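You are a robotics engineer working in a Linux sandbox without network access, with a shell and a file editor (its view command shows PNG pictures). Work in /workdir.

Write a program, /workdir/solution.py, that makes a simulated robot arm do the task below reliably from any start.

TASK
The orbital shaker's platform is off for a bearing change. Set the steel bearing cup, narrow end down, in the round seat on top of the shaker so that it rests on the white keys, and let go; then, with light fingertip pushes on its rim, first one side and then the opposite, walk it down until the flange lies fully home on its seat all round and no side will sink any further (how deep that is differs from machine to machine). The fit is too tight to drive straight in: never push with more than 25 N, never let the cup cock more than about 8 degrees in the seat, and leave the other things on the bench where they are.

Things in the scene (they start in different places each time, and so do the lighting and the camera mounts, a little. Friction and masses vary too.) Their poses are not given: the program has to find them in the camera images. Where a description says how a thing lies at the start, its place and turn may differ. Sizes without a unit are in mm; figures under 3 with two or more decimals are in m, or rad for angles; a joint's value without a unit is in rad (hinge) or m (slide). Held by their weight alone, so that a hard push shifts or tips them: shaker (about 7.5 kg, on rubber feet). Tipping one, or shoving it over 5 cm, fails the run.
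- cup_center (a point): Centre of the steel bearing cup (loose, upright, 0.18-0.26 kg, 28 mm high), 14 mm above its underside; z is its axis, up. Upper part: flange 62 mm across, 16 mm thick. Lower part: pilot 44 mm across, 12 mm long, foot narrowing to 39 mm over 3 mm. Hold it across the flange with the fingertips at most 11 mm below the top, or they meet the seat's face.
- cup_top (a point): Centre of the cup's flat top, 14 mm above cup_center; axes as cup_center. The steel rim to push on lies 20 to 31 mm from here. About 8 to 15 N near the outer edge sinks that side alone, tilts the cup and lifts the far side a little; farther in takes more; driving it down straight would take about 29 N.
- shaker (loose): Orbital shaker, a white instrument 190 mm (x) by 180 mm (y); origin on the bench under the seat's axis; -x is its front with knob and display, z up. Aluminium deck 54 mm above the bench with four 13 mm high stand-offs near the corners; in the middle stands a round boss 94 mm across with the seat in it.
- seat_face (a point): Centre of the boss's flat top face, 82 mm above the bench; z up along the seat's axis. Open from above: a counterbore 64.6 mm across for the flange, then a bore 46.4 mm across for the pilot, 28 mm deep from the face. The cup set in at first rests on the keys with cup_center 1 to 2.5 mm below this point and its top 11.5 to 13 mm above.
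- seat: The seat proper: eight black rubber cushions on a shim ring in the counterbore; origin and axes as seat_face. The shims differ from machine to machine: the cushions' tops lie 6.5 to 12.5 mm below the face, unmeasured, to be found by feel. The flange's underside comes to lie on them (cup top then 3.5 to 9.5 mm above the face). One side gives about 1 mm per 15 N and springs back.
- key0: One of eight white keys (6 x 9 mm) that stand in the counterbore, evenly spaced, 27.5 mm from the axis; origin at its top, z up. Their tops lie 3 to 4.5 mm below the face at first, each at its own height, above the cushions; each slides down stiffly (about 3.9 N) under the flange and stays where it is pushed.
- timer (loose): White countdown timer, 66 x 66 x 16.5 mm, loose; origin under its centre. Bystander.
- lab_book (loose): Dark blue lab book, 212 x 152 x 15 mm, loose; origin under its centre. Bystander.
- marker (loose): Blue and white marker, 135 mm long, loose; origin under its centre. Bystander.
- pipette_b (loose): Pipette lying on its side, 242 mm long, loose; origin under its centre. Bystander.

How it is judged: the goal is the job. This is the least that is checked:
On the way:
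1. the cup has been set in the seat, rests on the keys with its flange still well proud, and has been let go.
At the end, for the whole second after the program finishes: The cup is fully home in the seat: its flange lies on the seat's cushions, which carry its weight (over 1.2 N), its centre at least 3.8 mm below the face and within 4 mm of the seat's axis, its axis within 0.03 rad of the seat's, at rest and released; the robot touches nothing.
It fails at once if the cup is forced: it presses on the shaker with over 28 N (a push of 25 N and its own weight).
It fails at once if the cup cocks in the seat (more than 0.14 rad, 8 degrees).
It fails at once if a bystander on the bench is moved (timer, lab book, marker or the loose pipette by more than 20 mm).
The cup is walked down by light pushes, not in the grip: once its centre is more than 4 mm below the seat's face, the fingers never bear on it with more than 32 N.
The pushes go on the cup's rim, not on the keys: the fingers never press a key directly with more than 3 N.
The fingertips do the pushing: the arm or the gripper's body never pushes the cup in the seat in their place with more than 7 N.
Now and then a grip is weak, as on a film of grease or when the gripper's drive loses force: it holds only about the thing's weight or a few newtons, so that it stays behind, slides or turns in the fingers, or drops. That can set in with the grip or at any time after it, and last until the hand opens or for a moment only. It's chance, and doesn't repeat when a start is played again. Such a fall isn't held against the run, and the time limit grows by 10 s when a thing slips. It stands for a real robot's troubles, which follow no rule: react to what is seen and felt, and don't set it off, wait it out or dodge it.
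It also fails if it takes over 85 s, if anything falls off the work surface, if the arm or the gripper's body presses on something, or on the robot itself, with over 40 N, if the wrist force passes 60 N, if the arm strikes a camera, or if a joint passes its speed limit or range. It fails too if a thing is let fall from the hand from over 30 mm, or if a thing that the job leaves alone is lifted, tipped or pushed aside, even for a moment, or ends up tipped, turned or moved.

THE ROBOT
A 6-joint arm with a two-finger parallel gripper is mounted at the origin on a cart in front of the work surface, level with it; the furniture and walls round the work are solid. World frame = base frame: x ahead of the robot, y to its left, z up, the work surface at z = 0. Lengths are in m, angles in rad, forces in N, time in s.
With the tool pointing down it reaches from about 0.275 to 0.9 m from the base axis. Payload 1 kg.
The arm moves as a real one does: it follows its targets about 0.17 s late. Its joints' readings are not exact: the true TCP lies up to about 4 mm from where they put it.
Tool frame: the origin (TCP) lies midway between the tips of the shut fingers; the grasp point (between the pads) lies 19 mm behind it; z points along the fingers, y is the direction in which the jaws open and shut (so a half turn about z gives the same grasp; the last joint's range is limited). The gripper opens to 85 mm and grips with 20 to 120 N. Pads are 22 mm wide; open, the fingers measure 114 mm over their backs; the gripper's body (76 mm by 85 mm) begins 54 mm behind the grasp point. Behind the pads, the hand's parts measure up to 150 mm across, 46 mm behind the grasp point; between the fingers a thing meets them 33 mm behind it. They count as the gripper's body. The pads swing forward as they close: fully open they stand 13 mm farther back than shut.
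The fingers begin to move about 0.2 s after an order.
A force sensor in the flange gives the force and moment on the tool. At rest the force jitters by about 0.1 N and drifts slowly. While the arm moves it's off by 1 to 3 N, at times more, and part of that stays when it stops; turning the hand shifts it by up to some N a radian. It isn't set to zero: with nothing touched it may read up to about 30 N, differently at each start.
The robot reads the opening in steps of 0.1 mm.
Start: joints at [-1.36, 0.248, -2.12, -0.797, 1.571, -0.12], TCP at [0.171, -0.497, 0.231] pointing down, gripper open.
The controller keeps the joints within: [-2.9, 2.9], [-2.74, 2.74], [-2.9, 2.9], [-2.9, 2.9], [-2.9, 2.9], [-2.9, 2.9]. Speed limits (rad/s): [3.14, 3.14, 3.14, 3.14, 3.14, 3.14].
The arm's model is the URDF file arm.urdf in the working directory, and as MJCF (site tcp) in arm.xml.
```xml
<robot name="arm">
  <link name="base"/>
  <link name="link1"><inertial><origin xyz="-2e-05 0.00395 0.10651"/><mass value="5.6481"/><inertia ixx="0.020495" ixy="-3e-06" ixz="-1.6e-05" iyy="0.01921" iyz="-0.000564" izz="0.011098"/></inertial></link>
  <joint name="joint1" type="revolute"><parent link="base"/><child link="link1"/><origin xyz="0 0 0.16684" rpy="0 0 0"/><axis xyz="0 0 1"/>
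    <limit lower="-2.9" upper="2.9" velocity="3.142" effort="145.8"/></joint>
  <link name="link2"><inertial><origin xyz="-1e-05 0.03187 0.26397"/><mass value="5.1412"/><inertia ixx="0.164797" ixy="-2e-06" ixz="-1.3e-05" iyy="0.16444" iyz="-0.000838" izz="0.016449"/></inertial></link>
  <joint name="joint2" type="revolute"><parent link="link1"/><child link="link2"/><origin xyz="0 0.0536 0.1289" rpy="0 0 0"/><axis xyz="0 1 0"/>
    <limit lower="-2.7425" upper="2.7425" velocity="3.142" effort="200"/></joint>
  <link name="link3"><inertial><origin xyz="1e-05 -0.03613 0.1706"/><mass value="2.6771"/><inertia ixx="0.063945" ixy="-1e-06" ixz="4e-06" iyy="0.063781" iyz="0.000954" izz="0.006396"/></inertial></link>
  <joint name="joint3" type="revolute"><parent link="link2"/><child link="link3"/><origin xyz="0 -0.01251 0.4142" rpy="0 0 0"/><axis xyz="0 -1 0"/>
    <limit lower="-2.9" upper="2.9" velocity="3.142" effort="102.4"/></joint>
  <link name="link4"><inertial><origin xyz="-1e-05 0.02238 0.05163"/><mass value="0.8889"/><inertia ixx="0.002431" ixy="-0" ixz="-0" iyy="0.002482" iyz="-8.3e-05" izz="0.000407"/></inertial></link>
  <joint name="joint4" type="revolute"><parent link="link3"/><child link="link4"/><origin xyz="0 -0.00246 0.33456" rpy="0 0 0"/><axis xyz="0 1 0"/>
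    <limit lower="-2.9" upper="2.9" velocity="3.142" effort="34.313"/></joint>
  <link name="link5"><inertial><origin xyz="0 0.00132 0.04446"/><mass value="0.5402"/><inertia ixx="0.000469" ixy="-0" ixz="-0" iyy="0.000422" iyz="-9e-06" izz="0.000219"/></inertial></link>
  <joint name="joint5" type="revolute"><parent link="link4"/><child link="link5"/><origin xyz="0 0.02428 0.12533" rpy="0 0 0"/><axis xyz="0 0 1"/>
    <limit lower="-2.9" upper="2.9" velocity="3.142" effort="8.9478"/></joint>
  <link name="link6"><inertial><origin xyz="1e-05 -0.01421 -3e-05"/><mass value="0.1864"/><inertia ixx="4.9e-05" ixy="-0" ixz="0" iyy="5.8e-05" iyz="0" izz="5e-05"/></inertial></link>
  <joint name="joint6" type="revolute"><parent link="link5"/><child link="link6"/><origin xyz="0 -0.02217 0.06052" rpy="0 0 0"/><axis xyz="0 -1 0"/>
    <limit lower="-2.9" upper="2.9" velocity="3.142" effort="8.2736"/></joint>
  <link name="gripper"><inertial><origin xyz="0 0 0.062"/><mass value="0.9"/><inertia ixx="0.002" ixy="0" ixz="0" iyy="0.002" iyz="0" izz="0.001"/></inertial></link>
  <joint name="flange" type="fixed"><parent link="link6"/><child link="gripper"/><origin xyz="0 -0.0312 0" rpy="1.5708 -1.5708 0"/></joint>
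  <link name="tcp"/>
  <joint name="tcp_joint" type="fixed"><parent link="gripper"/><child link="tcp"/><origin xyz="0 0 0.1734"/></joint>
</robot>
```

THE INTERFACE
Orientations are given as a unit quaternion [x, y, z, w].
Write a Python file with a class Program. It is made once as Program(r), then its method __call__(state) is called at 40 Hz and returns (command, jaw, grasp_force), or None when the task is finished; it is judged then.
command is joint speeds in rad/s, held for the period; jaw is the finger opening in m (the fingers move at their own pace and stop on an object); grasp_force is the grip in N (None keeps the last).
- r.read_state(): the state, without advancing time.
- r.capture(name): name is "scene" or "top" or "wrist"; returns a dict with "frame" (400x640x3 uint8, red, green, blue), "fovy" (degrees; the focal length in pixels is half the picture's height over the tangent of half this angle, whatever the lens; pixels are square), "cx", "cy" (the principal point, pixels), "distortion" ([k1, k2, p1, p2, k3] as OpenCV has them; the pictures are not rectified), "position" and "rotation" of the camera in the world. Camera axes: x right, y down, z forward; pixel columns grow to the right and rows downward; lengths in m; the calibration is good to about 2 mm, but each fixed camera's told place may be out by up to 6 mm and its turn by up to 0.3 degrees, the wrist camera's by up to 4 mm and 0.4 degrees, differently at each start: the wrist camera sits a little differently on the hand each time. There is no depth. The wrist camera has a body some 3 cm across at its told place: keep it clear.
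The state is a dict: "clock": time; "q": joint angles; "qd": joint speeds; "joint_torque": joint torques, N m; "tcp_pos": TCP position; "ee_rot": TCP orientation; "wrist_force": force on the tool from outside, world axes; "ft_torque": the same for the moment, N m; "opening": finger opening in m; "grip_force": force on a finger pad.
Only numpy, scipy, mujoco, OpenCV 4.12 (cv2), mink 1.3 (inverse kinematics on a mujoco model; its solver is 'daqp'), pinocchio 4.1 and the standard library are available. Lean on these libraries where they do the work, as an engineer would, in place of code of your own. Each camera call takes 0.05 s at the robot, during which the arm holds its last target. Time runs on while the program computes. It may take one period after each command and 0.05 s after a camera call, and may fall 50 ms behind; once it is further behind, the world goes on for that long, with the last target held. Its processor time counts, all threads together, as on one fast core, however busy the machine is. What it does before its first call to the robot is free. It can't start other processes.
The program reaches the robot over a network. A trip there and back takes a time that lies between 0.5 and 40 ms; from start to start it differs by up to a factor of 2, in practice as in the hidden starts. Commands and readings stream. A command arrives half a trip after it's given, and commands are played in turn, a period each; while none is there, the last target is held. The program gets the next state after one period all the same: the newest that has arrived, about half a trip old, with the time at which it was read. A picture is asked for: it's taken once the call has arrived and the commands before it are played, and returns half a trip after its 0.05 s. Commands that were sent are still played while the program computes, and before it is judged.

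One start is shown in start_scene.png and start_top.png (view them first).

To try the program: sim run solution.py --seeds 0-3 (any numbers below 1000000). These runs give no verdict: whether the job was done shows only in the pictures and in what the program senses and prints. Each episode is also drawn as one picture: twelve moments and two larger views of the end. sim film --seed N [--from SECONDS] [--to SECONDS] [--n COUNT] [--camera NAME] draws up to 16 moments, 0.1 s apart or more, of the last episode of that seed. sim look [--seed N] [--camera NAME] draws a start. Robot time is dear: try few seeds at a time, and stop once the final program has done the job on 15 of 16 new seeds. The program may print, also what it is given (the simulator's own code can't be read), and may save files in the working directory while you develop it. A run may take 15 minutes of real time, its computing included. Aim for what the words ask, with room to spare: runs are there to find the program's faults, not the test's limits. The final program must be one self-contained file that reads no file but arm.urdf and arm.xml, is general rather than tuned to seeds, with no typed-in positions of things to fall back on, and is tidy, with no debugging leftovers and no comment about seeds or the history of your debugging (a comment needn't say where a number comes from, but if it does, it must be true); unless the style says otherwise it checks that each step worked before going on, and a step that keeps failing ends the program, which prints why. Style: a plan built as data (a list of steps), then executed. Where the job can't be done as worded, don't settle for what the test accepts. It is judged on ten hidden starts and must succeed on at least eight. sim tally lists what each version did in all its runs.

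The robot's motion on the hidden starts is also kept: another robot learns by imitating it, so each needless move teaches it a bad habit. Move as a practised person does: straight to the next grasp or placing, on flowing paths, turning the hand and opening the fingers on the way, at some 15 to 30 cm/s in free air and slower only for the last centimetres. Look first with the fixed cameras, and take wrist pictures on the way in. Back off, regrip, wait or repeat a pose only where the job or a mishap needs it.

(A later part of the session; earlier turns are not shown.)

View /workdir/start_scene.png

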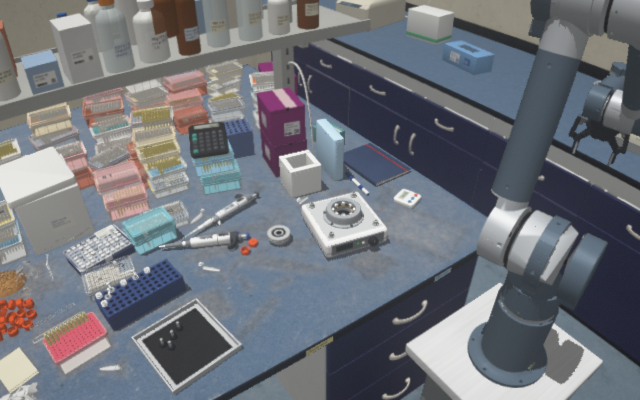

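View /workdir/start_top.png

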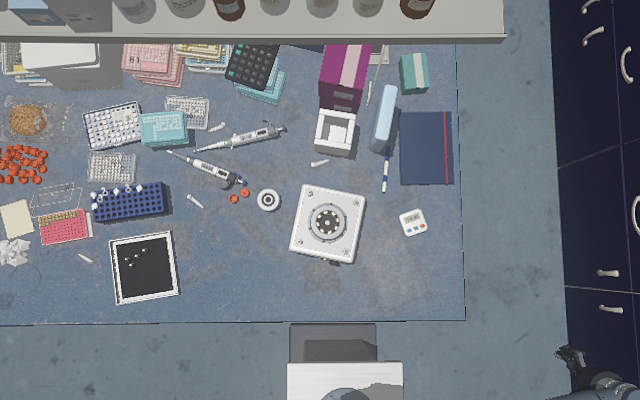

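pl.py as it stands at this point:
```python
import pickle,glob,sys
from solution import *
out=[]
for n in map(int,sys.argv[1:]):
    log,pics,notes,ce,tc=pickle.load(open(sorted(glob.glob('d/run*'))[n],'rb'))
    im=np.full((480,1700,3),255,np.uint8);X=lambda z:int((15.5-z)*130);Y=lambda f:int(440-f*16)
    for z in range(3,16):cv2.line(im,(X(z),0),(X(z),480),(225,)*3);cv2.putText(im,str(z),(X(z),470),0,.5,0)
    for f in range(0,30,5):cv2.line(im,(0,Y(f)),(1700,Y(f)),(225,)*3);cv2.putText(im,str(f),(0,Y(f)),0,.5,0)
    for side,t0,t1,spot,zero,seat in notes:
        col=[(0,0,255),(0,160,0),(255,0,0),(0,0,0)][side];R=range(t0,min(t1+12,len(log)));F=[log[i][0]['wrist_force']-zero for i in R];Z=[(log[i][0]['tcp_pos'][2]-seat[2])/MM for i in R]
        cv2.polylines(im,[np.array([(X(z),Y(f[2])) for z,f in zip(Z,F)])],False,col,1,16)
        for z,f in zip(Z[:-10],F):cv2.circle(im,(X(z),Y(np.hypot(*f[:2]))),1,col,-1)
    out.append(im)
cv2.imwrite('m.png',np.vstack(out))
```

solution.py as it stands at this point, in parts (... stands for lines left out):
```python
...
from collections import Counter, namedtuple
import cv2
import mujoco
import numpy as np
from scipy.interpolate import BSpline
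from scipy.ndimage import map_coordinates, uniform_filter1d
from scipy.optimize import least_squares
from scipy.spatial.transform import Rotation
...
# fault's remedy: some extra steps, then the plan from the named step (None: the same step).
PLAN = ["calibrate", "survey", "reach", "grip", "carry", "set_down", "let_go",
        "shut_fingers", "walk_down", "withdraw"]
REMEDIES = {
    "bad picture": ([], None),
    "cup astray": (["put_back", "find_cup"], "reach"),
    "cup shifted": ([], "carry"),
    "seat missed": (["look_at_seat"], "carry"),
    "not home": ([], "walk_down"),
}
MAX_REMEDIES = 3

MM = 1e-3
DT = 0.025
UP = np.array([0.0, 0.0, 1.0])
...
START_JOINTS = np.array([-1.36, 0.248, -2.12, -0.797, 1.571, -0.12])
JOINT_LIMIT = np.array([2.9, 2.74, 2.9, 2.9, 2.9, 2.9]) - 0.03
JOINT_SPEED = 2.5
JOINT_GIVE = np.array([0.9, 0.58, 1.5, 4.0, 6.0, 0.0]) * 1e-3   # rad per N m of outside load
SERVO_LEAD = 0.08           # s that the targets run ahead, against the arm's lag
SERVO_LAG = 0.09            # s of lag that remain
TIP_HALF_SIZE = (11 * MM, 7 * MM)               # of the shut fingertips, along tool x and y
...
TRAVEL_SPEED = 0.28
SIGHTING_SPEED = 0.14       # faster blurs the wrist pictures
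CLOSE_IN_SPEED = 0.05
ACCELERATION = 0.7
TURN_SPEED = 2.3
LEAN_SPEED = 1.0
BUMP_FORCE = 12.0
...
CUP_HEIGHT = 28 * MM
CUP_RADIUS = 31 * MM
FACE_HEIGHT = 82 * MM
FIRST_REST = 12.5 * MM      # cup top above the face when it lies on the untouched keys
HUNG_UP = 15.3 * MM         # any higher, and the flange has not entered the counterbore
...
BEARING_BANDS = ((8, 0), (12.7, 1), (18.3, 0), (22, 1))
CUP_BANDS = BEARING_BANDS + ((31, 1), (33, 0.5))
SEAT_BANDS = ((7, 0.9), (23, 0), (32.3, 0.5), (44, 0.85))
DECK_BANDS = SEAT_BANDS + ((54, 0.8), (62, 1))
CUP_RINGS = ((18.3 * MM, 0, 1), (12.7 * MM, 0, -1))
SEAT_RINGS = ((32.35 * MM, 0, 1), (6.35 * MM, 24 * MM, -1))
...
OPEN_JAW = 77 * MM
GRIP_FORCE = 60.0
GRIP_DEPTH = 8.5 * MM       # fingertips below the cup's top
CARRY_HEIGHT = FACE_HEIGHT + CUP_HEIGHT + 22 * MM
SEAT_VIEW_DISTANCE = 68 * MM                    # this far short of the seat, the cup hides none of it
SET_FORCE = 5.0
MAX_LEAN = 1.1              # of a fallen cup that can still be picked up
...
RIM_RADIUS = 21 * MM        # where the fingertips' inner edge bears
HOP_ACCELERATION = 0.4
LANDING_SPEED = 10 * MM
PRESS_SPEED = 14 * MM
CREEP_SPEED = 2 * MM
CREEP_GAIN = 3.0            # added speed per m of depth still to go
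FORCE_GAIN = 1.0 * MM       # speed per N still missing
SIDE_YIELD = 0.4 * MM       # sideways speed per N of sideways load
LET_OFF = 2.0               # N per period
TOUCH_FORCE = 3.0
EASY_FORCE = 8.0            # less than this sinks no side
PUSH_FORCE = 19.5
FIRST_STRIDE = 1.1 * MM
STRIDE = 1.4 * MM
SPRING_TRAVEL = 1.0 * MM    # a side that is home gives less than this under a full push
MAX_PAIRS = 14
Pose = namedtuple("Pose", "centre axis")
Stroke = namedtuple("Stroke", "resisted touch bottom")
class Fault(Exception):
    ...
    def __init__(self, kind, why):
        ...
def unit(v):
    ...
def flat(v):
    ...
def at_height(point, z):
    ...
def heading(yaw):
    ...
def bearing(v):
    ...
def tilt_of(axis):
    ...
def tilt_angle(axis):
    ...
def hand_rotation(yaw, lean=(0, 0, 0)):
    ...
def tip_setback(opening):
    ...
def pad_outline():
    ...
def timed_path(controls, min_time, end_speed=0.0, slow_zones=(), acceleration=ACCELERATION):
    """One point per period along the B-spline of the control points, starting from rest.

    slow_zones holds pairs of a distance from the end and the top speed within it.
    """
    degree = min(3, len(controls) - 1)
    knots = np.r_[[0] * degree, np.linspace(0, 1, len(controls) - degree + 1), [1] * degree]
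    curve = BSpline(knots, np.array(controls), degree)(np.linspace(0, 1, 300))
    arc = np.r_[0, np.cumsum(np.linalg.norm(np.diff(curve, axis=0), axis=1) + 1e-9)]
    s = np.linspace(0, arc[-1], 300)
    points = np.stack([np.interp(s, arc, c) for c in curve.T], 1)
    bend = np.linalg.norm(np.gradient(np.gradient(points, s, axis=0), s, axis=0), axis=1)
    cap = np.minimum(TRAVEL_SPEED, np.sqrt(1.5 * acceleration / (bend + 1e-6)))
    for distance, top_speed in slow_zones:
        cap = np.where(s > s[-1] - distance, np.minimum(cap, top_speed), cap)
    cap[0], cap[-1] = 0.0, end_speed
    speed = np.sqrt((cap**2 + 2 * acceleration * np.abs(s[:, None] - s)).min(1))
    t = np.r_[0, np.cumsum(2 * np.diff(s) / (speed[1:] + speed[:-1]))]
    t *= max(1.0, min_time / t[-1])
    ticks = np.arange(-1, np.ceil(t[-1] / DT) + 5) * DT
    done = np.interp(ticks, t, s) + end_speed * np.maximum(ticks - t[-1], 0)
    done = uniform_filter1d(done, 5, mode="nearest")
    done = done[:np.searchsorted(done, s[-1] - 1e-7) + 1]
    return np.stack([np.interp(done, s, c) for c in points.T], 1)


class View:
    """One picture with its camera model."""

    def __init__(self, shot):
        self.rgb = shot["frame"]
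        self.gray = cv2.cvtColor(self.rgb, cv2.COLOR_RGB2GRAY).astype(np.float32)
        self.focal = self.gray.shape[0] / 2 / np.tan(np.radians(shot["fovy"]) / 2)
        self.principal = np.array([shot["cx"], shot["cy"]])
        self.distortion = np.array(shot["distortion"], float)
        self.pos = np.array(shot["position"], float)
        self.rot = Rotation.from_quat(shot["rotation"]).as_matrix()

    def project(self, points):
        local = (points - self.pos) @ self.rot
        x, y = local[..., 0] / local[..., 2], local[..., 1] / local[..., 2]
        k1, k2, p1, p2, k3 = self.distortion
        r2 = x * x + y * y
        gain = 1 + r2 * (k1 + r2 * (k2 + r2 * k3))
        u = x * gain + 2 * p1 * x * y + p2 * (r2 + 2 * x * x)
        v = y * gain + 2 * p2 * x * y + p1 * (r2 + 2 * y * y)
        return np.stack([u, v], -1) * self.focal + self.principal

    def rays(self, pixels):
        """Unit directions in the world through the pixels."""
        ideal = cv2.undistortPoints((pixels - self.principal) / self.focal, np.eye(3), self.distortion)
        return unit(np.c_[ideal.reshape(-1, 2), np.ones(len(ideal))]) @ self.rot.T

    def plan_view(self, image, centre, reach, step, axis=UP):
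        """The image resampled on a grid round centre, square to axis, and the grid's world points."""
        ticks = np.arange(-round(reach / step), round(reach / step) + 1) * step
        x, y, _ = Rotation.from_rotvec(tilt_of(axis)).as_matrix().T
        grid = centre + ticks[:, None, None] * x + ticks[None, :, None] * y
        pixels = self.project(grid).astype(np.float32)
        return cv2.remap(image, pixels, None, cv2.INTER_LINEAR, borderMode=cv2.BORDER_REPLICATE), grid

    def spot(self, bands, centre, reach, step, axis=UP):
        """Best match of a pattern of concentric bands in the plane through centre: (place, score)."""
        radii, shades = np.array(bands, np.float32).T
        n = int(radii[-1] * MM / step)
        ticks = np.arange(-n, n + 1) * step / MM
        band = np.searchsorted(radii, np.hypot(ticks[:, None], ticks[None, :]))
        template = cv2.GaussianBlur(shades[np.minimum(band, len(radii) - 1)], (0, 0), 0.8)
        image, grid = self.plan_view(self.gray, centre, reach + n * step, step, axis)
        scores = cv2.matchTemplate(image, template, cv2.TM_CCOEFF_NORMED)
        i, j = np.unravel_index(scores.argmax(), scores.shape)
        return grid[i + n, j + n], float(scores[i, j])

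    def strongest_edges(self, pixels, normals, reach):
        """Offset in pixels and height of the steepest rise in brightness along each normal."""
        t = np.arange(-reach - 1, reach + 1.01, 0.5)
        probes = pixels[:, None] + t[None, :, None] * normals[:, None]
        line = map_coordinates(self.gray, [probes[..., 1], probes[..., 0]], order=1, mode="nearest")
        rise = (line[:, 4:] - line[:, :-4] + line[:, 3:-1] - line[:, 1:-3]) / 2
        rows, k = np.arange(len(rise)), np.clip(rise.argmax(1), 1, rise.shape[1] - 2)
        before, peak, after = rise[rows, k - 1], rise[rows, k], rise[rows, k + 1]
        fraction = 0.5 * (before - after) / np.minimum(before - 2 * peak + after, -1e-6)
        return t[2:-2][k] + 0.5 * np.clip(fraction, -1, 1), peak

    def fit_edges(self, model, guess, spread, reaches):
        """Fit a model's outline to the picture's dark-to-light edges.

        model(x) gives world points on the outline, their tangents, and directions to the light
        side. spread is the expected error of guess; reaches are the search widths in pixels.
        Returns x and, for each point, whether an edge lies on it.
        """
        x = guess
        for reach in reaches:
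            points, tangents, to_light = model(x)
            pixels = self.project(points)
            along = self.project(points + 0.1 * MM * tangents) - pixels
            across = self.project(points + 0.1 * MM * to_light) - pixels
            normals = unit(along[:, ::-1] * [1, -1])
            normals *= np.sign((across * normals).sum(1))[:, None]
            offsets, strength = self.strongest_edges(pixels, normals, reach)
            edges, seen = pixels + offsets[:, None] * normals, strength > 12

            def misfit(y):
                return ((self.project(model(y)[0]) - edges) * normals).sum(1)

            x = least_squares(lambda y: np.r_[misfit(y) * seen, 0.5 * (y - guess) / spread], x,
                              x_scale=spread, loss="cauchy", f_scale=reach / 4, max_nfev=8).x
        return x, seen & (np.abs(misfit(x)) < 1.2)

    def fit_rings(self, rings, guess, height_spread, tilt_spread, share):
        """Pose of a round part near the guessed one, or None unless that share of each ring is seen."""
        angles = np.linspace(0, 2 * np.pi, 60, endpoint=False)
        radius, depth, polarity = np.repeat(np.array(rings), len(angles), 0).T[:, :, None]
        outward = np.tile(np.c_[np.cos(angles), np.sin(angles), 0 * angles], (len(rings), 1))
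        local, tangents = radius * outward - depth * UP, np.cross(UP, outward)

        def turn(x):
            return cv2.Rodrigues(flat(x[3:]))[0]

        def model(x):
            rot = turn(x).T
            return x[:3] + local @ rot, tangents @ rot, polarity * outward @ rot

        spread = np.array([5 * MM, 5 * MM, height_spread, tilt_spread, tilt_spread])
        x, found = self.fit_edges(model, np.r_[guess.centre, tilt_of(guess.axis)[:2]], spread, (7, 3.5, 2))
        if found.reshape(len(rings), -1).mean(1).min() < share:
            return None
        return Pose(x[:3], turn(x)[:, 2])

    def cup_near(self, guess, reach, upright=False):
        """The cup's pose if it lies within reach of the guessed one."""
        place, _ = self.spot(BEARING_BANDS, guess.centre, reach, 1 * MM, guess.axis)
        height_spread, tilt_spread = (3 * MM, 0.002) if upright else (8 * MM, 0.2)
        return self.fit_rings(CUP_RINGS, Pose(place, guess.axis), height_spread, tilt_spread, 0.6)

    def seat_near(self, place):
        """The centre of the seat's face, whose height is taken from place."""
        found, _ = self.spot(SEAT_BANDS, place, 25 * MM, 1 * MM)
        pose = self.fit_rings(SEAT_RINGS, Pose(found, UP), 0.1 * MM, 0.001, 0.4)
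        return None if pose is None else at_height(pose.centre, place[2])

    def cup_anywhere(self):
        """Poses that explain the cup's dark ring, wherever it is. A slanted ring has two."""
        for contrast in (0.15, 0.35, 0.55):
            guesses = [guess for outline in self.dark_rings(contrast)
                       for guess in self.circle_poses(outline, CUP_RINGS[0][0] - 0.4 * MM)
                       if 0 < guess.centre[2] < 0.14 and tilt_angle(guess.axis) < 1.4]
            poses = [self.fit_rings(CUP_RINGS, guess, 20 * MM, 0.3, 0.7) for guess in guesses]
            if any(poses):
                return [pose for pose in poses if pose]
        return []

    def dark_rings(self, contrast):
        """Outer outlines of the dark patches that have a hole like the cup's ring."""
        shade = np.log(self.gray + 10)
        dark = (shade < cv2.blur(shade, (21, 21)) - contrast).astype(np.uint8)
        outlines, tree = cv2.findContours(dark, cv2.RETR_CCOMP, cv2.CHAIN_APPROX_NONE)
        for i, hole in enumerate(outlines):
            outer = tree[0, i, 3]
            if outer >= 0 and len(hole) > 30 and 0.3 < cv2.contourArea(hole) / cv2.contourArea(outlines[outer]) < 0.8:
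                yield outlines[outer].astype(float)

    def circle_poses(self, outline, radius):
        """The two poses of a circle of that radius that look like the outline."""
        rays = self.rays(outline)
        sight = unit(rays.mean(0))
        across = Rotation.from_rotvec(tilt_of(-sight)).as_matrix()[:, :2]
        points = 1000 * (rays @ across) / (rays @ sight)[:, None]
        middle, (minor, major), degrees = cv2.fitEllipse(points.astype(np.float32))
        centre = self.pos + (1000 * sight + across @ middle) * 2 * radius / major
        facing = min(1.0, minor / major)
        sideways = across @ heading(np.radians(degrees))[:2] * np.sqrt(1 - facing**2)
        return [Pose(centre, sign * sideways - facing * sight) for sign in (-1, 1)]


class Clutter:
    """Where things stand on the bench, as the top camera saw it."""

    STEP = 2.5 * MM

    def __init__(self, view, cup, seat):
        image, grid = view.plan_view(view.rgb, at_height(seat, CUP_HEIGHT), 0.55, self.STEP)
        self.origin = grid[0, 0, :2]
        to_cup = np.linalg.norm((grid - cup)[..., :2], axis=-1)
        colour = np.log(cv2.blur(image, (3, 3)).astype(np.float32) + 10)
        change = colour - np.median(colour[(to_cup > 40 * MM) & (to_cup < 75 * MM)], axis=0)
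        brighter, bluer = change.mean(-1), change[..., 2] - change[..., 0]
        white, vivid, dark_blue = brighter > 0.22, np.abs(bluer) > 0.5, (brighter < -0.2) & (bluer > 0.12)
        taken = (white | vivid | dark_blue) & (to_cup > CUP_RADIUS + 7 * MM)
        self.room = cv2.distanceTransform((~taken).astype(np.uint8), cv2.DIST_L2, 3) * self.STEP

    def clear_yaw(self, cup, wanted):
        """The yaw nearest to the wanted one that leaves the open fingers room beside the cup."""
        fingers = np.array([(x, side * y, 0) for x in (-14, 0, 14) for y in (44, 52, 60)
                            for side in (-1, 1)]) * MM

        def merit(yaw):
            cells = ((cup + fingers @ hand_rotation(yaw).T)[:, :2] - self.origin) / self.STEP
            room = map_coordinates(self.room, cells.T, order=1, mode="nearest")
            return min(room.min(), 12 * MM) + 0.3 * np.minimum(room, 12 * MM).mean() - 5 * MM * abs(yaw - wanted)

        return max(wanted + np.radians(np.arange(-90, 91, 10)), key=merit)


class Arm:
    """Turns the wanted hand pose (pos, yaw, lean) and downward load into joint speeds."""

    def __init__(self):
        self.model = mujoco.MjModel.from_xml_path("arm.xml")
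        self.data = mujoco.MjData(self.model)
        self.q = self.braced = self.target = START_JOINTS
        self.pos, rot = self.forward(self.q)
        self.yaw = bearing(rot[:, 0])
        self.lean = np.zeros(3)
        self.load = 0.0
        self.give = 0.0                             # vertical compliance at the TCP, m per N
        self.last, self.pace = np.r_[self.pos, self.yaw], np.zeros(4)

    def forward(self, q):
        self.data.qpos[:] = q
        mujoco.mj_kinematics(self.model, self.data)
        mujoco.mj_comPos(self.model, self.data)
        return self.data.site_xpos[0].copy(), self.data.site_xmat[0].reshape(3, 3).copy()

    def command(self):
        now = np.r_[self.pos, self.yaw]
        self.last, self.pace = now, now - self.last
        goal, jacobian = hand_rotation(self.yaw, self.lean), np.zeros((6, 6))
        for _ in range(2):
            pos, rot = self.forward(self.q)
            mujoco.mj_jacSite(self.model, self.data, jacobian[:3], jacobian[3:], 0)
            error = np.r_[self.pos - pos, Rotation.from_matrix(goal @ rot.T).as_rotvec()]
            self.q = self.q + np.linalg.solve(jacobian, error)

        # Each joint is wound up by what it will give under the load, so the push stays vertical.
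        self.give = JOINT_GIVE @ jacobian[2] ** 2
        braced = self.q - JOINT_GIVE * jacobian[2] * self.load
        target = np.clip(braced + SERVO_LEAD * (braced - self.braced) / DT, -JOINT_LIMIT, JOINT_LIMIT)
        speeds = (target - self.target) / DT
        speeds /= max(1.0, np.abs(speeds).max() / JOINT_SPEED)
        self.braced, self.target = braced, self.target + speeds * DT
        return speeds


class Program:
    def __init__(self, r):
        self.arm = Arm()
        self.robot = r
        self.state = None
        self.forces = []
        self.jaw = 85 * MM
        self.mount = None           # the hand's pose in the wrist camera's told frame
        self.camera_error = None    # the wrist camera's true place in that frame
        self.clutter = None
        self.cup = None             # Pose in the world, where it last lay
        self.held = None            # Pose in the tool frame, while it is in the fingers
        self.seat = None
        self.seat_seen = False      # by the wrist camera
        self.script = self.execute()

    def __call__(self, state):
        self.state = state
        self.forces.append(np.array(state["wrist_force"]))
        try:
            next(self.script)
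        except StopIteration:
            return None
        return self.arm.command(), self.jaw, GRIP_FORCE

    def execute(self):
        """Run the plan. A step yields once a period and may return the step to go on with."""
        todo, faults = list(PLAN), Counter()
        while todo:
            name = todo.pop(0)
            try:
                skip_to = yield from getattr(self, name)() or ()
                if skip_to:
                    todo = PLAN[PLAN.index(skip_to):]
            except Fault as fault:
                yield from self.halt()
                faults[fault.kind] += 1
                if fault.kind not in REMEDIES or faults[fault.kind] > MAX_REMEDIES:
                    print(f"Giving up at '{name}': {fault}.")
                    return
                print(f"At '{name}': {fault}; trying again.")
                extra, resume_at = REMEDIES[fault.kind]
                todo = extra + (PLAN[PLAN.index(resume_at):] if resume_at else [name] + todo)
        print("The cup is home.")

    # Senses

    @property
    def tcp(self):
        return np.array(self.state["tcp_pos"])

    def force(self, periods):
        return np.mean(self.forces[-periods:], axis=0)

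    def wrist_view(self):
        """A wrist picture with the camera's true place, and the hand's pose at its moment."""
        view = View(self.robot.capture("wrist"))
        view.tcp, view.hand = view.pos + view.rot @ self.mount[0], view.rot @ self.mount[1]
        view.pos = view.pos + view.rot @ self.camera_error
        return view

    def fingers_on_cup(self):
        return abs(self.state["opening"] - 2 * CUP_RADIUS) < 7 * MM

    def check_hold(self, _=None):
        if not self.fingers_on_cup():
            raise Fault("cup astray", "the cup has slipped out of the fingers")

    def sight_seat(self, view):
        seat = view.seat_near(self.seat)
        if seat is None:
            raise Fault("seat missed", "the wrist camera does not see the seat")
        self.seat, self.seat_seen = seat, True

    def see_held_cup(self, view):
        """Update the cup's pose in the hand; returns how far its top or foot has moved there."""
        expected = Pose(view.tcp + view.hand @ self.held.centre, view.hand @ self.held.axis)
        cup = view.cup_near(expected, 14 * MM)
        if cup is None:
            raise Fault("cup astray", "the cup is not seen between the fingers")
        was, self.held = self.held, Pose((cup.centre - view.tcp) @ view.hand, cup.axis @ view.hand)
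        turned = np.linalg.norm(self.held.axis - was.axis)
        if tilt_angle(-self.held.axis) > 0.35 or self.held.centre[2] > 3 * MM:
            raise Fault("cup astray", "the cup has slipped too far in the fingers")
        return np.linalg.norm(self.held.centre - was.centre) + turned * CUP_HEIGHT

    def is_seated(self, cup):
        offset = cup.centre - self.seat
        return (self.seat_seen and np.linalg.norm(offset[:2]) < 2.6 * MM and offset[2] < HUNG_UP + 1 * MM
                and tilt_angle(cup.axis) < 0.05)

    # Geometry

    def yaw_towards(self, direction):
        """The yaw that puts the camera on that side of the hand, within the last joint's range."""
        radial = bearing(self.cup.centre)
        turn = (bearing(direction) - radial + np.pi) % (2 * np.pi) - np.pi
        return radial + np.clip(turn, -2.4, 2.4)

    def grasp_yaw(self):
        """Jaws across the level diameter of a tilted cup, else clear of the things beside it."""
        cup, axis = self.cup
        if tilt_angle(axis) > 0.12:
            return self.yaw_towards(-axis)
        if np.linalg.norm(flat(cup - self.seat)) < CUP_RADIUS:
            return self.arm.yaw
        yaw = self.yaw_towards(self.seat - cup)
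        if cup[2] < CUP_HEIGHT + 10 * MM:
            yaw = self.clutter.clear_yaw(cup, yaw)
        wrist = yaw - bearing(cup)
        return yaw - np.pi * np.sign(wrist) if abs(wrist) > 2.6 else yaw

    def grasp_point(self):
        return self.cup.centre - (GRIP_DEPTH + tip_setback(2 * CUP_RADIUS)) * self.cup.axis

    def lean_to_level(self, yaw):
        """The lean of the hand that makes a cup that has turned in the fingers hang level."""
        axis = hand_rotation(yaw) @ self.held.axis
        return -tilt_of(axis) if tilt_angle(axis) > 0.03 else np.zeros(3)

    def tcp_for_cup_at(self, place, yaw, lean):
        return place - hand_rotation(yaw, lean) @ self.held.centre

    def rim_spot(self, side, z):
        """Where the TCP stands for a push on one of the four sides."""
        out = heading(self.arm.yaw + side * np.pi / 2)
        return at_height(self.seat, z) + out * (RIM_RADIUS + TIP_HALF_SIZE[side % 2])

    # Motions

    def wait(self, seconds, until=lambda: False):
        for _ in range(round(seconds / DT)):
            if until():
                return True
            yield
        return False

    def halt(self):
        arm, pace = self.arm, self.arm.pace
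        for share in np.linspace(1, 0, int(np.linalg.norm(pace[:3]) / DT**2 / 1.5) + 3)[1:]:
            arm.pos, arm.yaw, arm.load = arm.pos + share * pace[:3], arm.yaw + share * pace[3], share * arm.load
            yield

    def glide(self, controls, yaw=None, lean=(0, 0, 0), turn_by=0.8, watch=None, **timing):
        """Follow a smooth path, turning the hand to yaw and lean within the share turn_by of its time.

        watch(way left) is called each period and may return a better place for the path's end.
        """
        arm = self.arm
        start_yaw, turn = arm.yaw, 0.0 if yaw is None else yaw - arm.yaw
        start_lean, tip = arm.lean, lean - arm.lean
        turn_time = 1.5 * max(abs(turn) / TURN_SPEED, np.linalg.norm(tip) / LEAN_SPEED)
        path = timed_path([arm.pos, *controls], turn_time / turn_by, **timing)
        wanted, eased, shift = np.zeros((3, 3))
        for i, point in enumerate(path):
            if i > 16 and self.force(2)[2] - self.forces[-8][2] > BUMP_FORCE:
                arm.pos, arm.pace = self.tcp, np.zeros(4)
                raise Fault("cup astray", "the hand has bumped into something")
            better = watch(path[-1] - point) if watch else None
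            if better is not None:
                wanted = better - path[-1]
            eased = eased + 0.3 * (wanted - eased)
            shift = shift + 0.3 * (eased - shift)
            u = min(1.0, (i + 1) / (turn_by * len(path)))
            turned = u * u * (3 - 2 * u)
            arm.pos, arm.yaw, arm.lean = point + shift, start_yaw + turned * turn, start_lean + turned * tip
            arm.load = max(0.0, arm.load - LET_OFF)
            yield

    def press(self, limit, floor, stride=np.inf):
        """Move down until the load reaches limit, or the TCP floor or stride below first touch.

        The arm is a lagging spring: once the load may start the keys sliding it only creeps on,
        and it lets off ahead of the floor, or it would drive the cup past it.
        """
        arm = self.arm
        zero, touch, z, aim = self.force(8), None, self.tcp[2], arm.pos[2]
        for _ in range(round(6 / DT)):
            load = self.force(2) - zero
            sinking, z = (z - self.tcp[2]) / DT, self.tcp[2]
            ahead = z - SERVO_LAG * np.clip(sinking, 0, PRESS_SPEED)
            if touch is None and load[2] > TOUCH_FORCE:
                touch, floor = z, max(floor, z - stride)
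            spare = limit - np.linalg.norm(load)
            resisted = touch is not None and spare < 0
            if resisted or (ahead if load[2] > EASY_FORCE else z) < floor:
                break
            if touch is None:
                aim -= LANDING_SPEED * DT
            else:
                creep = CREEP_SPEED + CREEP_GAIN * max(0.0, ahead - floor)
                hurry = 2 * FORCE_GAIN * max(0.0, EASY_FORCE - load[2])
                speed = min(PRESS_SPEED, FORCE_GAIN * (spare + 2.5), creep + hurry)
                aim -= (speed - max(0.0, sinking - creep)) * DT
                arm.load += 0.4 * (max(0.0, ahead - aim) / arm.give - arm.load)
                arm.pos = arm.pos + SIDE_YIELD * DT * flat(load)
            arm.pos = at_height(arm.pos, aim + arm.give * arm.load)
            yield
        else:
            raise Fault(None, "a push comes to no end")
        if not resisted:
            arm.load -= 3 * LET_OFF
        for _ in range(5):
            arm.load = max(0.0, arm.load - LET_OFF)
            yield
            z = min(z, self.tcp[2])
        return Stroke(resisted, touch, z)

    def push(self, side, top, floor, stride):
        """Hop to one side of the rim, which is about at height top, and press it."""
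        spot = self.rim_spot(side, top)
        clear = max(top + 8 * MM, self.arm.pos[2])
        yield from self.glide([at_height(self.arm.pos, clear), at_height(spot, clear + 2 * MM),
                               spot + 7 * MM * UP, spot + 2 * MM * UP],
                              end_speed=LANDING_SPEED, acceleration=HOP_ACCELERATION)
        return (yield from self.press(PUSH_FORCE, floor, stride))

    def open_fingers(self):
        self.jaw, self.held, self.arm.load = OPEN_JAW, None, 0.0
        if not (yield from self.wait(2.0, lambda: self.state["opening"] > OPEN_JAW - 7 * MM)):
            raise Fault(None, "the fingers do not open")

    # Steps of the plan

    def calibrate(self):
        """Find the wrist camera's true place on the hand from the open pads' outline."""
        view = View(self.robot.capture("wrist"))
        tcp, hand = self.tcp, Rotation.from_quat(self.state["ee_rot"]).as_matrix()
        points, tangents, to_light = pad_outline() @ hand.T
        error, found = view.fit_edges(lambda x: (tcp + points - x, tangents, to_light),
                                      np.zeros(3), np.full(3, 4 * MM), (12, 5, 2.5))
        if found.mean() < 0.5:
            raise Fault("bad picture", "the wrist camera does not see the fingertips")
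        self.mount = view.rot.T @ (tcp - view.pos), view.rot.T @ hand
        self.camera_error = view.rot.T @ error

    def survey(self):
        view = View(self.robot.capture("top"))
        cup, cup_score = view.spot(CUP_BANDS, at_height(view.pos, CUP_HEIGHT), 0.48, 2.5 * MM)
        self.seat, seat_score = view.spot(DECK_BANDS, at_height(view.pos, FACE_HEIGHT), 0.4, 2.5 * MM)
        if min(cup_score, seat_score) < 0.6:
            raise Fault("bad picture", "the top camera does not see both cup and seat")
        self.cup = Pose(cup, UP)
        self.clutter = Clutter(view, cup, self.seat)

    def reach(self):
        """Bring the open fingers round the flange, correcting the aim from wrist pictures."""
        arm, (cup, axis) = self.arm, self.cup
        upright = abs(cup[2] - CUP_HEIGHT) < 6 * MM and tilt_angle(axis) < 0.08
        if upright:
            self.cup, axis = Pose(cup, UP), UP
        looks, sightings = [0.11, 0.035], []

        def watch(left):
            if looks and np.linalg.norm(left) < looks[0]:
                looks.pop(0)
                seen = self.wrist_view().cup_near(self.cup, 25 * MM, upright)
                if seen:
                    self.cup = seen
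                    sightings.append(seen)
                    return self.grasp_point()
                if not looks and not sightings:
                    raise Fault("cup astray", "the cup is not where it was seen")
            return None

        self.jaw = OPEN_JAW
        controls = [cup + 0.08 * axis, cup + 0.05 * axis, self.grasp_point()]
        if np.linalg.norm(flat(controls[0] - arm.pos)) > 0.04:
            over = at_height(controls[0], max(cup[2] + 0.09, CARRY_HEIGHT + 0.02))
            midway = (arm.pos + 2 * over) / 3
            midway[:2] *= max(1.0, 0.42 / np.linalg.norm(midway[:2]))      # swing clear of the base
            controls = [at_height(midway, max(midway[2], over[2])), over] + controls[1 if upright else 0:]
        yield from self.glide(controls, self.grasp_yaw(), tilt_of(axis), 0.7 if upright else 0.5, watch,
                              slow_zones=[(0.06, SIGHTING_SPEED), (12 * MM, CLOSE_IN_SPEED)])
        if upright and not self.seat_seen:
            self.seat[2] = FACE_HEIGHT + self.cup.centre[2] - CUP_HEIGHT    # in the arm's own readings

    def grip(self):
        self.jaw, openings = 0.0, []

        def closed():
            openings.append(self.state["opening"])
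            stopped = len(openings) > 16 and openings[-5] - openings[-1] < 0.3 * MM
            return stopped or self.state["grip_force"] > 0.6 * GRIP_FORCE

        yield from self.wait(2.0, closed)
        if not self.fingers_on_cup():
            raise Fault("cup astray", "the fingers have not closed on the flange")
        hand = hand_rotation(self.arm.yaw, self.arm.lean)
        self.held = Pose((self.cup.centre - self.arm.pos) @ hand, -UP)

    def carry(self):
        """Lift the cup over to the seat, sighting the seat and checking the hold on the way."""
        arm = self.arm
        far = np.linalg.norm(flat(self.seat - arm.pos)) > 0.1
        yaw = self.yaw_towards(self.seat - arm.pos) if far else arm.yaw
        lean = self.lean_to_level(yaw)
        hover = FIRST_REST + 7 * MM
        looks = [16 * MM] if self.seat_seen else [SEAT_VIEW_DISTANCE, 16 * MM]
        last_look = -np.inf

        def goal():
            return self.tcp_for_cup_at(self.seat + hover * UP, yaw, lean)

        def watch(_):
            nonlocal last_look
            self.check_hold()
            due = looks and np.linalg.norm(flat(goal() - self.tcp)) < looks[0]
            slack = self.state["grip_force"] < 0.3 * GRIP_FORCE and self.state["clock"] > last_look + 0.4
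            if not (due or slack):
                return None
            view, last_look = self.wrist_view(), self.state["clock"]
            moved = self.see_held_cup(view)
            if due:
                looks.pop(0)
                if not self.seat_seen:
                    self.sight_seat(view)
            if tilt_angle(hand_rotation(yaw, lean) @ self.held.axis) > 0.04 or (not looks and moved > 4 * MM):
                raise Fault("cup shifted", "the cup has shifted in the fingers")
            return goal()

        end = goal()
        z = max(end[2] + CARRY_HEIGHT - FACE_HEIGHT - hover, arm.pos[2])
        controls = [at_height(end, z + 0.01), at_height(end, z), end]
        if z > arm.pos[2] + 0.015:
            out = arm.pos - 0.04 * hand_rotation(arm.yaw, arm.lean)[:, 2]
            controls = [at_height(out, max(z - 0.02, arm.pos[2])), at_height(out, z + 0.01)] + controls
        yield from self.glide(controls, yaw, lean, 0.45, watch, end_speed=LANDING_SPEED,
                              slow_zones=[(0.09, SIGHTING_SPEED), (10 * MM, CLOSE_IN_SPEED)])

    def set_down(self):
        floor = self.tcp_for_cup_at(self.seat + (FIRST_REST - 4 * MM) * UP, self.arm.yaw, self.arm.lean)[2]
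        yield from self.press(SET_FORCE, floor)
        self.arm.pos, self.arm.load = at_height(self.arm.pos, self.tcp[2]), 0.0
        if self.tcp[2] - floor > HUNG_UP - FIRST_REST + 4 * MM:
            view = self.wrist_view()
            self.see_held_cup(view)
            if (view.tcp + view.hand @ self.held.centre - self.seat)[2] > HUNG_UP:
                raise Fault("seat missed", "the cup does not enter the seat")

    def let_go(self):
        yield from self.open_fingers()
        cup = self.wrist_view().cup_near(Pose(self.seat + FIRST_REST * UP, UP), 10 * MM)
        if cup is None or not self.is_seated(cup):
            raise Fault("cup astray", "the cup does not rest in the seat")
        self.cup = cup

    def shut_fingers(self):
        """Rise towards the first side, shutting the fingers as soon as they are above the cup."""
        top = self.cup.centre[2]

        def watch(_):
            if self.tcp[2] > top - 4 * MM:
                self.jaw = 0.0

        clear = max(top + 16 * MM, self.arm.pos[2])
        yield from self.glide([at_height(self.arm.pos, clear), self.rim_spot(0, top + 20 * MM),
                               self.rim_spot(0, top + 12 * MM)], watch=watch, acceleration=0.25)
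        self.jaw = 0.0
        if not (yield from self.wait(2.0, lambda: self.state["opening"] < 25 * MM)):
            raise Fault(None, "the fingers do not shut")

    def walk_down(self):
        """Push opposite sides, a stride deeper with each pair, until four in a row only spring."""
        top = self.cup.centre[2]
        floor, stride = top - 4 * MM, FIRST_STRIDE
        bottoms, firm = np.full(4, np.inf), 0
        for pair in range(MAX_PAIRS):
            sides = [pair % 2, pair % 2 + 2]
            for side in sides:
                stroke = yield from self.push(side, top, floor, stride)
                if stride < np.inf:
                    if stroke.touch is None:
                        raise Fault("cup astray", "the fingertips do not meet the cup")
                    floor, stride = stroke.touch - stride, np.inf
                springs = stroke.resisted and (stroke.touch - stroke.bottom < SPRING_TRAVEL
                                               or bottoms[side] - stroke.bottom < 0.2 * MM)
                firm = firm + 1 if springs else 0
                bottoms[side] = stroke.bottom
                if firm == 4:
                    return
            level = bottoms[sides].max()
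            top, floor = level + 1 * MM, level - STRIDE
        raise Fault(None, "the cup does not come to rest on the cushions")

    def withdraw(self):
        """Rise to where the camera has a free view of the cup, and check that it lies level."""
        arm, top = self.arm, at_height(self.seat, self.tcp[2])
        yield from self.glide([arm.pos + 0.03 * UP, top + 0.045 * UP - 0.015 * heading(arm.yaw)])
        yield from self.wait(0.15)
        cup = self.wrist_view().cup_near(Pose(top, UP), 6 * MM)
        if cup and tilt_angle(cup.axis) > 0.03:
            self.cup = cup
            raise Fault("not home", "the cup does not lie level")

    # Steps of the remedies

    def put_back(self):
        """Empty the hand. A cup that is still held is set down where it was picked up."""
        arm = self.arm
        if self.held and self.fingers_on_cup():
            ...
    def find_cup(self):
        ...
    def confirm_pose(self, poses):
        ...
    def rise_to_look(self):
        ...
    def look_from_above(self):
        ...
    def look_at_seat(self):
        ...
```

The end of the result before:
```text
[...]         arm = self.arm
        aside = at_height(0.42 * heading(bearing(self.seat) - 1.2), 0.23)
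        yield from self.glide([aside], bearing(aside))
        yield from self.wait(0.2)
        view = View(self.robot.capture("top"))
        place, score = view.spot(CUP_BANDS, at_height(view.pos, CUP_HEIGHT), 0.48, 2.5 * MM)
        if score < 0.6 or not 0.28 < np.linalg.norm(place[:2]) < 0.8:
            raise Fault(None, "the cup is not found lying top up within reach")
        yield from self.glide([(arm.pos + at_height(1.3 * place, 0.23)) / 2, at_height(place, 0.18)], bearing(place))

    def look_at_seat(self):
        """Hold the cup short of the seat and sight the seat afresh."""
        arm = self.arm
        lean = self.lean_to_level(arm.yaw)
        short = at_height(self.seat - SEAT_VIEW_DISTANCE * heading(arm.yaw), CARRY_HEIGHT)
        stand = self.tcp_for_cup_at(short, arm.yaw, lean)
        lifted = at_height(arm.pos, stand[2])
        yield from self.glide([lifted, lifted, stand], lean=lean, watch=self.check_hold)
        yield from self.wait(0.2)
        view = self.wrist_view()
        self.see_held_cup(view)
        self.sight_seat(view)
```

```bash
cd /workdir; python - <<'E'
s=open('/workdir/solution.py').read()
def rep(a,b):
    global s
    assert s.count(a)==1,a
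    s=s.replace(a,b)
def between(a,b,new):
    global s
    i=s.index(a);j=s.index(b,i);s=s[:i]+new+s[j:]
rep('''    "seat missed":''','''    "cup askew": (["reach", "grip", "look_at_seat"], "carry"),
    "seat missed":''')
between("HUNG_UP =","\n","HUNG_UP = 18 * MM           # any higher, and it has not entered the seat")
rep("offset[2] < HUNG_UP + 1 * MM","offset[2] < HUNG_UP")
between("    def set_down(","    def shut_fingers(",'''    def set_down(self):
        arm = self.arm
        at_face = self.tcp_for_cup_at(self.seat, arm.yaw, arm.lean)[2]
        stroke = yield from self.press(SET_FORCE, at_face + FIRST_REST - 4 * MM)
        arm.pos, arm.load = at_height(arm.pos, stroke.bottom), 0.0
        if stroke.bottom - at_face > HUNG_UP and self.fingers_on_cup():
            raise Fault("seat missed", "the cup does not enter the seat")

    def let_go(self):
        yield from self.open_fingers()
        cup = self.wrist_view().cup_near(Pose(self.seat + FIRST_REST * UP, UP), 10 * MM)
        if cup is None:
            raise Fault("cup astray", "the cup is not seen in the seat")
        self.cup = cup
        if not self.is_seated(cup):
            raise Fault("cup askew", "the cup does not rest on the keys")

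''')
rep("""        clear = max(top + 8 * MM, self.arm.pos[2])
        yield from self.glide([at_height(self.arm.pos, clear), at_height(spot, clear + 2 * MM),
""","""        yield from self.glide([at_height(self.arm.pos, max(top + 8 * MM, self.arm.pos[2])), spot + 10 * MM * UP,
""")
rep("""                if firm == 4:
                    return
""","""                if firm == 4:
                    self.cup = Pose(at_height(self.seat, stroke.touch), UP)
                    return
""")
between("        arm, top = self.arm, at_height(self.seat, self.tcp[2])","    # Steps of the remedies",'''        stand = self.cup.centre + 0.045 * UP - 0.015 * heading(self.arm.yaw)
        yield from self.glide([at_height(self.arm.pos, stand[2] - 0.015), stand])
        yield from self.wait(0.15)
        cup = self.wrist_view().cup_near(self.cup, 6 * MM)
        if cup is None:
            raise Fault("bad picture", "the cup is not seen in the seat")
        self.cup = cup
        if tilt_angle(cup.axis) > 0.03:
            raise Fault("not home", "the cup does not lie level")

''')
rep('''        print("The cup is home.")''','''        offset = (self.cup.centre - self.seat) / MM
        print(f"The cup is home: top {offset[2]:.1f} mm above the face, {np.hypot(*offset[:2]):.1f} mm off centre, "
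              f"tilted {tilt_angle(self.cup.axis):.3f} rad.")''')
rep("""        arm = self.arm
        if self.held and self.fingers_on_cup():
""","""        arm = self.arm
        if self.held and not (yield from self.wait(0.3, lambda: not self.fingers_on_cup())):
""")
rep("returns how far its top or foot has moved there","returns a bound on how far its foot has moved there")
rep('''        self.jaw, openings = 0.0, []
''','''        """Close the fingers until they bear on the flange or stop."""
        self.jaw, openings = 0.0, []
''')
open('/workdir/solution.py','w').write(s)
E
cat > verify.py <<'E'

_Q=Program
class Program(_Q):
    def withdraw(s):
        yield from super().withdraw()
        a=s.cup;old=s.rim_spot
        s.rim_spot=lambda side,z:at_height(s.seat,z)+heading(s.arm.yaw+side*np.pi/2+np.pi/4)*.034
        for side in(0,2,1,3): yield from s.push(side,a.centre[2]+.5*MM,a.centre[2]-2*MM,np.inf)
        s.cup=a;yield from super().withdraw()
E
cat solution.py devtail.py verify.py | sed 's/^TILT=False/TILT=True/' > dev.py; sim run dev.py --seeds 20-22; python pl.py -3 -2 -1
```

View /workdir/m.png

```text
seed 20: ran (50.04 s, 0.23 s of it while the program computed)
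  peaks (forces smoothed over 0.04 s; joint_speed as a share of its limit): {'wrist_N': 20.72, 'joint_speed': 0.48}
  printed:
    6.4 set True [ 0.498  0.245 12.668] [-3.594  1.729  9.805] held [  0.338  -0.127 -12.917] [ 0.007 -0.001 -1.   ]
    rest [ 0.417  0.215 12.576] [0.   0.01 1.  ]
    end (array([ 0.275, -0.291,  9.286]), array([0.   , 0.001, 1.   ]))
    end (array([ 0.261, -0.35 ,  9.026]), array([-0.   ,  0.011,  1.   ]))
    The cup is home: top 9.2 mm above the face, 0.4 mm off centre, tilted 0.006 rad.
    0:13.0>11.9@12 2:13.0>12.0@10/0.009 1:12.2>10.7@10/0.079 3:12.6>10.7@14/0.049 0:11.3>9.4@14 2:11.5>9.4@11/0.024 1:9.9>8.7@20/0.049 3:10.1>9.1@19/0.020 0:9.5>8.7@20 2:9.5>8.6@20/0.013 1:9.2>8.5@20/0.040 3:9.2>8.2@20 0:9.3>8.5@20/0.026 2:9.1>8.1@20/0.039 1:9.3>8.6@20/0.096
seed 21: ran (60.65 s, 0.22 s of it while the program computed)
  peaks (forces smoothed over 0.04 s; joint_speed as a share of its limit): {'wrist_N': 20.49, 'joint_speed': 0.44}
  printed:
    7.0 set True [ 0.533 -0.127 12.3  ] [-2.722  0.309  5.874] held [  0.173  -0.095 -12.638] [ 0.001 -0.002 -1.   ]
    rest [ 0.346 -0.098 12.443] [-0.    -0.007  1.   ]
    end (array([ 0.673, -0.411,  8.372]), array([-0.001, -0.   ,  1.   ]))
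    end (array([ 0.653, -0.365,  8.388]), array([-0.009, -0.003,  1.   ]))
    The cup is home: top 8.4 mm above the face, 0.8 mm off centre, tilted 0.004 rad.
    0:13.2>12.3@11 2:13.1>12.2@9/0.023 1:12.4>10.9@12/0.065 3:12.7>10.8@12/0.028 0:11.8>9.6@12 2:11.4>9.6@13/0.045 1:10.0>8.3@20/0.060 3:10.2>8.5@20/0.029 0:9.2>8.2@20 2:9.1>8.1@20/0.021 1:8.7>8.1@20/0.037 3:8.8>8.4@20/0.013 0:8.8>8.1@20 2:8.6>7.5@20 1:8.7>8.0@20/0.018 3:8.6>7.6@20/0.047 0:8.7>7.9@20
seed 22: ran (60.13 s, 0.17 s of it while the program computed)
  peaks (forces smoothed over 0.04 s; joint_speed as a share of its limit): {'wrist_N': 20.58, 'joint_speed': 0.71}
  printed:
    8.6 set True [ 0.436 -0.167 12.312] [-5.614 -0.461  9.756] held [ -0.125  -0.116 -12.956] [-0.006 -0.003 -1.   ]
    rest [ 0.334 -0.107 12.394] [-0.003 -0.008  1.   ]
    end (array([ 0.437, -0.408,  7.631]), array([-0.005, -0.007,  1.   ]))
    end (array([ 0.445, -0.483,  7.665]), array([-0.003, -0.007,  1.   ]))
    The cup is home: top 7.6 mm above the face, 0.7 mm off centre, tilted 0.008 rad.
    0:13.0>11.9@8 2:13.0>11.9@13/0.047 1:12.7>10.7@8/0.065 3:12.5>10.5@14/0.063 0:11.9>9.5@8 2:11.1>9.3@13/0.038 1:10.2>8.3@8/0.065 3:9.9>8.1@16/0.055 0:9.0>7.1@20 2:8.6>7.3@20/0.032 1:8.0>7.3@20/0.035 3:8.0>7.5@20/0.015 0:7.8>7.1@20 2:7.8>7.3@20/0.020 1:7.7>6.5@20 3:7.8>7.0@19/0.034 0:7.7>6.7@20/0.049 2:7.8>6.9@20/0.238
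seed 20 drawn, picture: /workdir/pics/film_21_20.png
seed 21 drawn, picture: /workdir/pics/film_21_21.png
seed 22 drawn, picture: /workdir/pics/film_21_22.png
3 run
```

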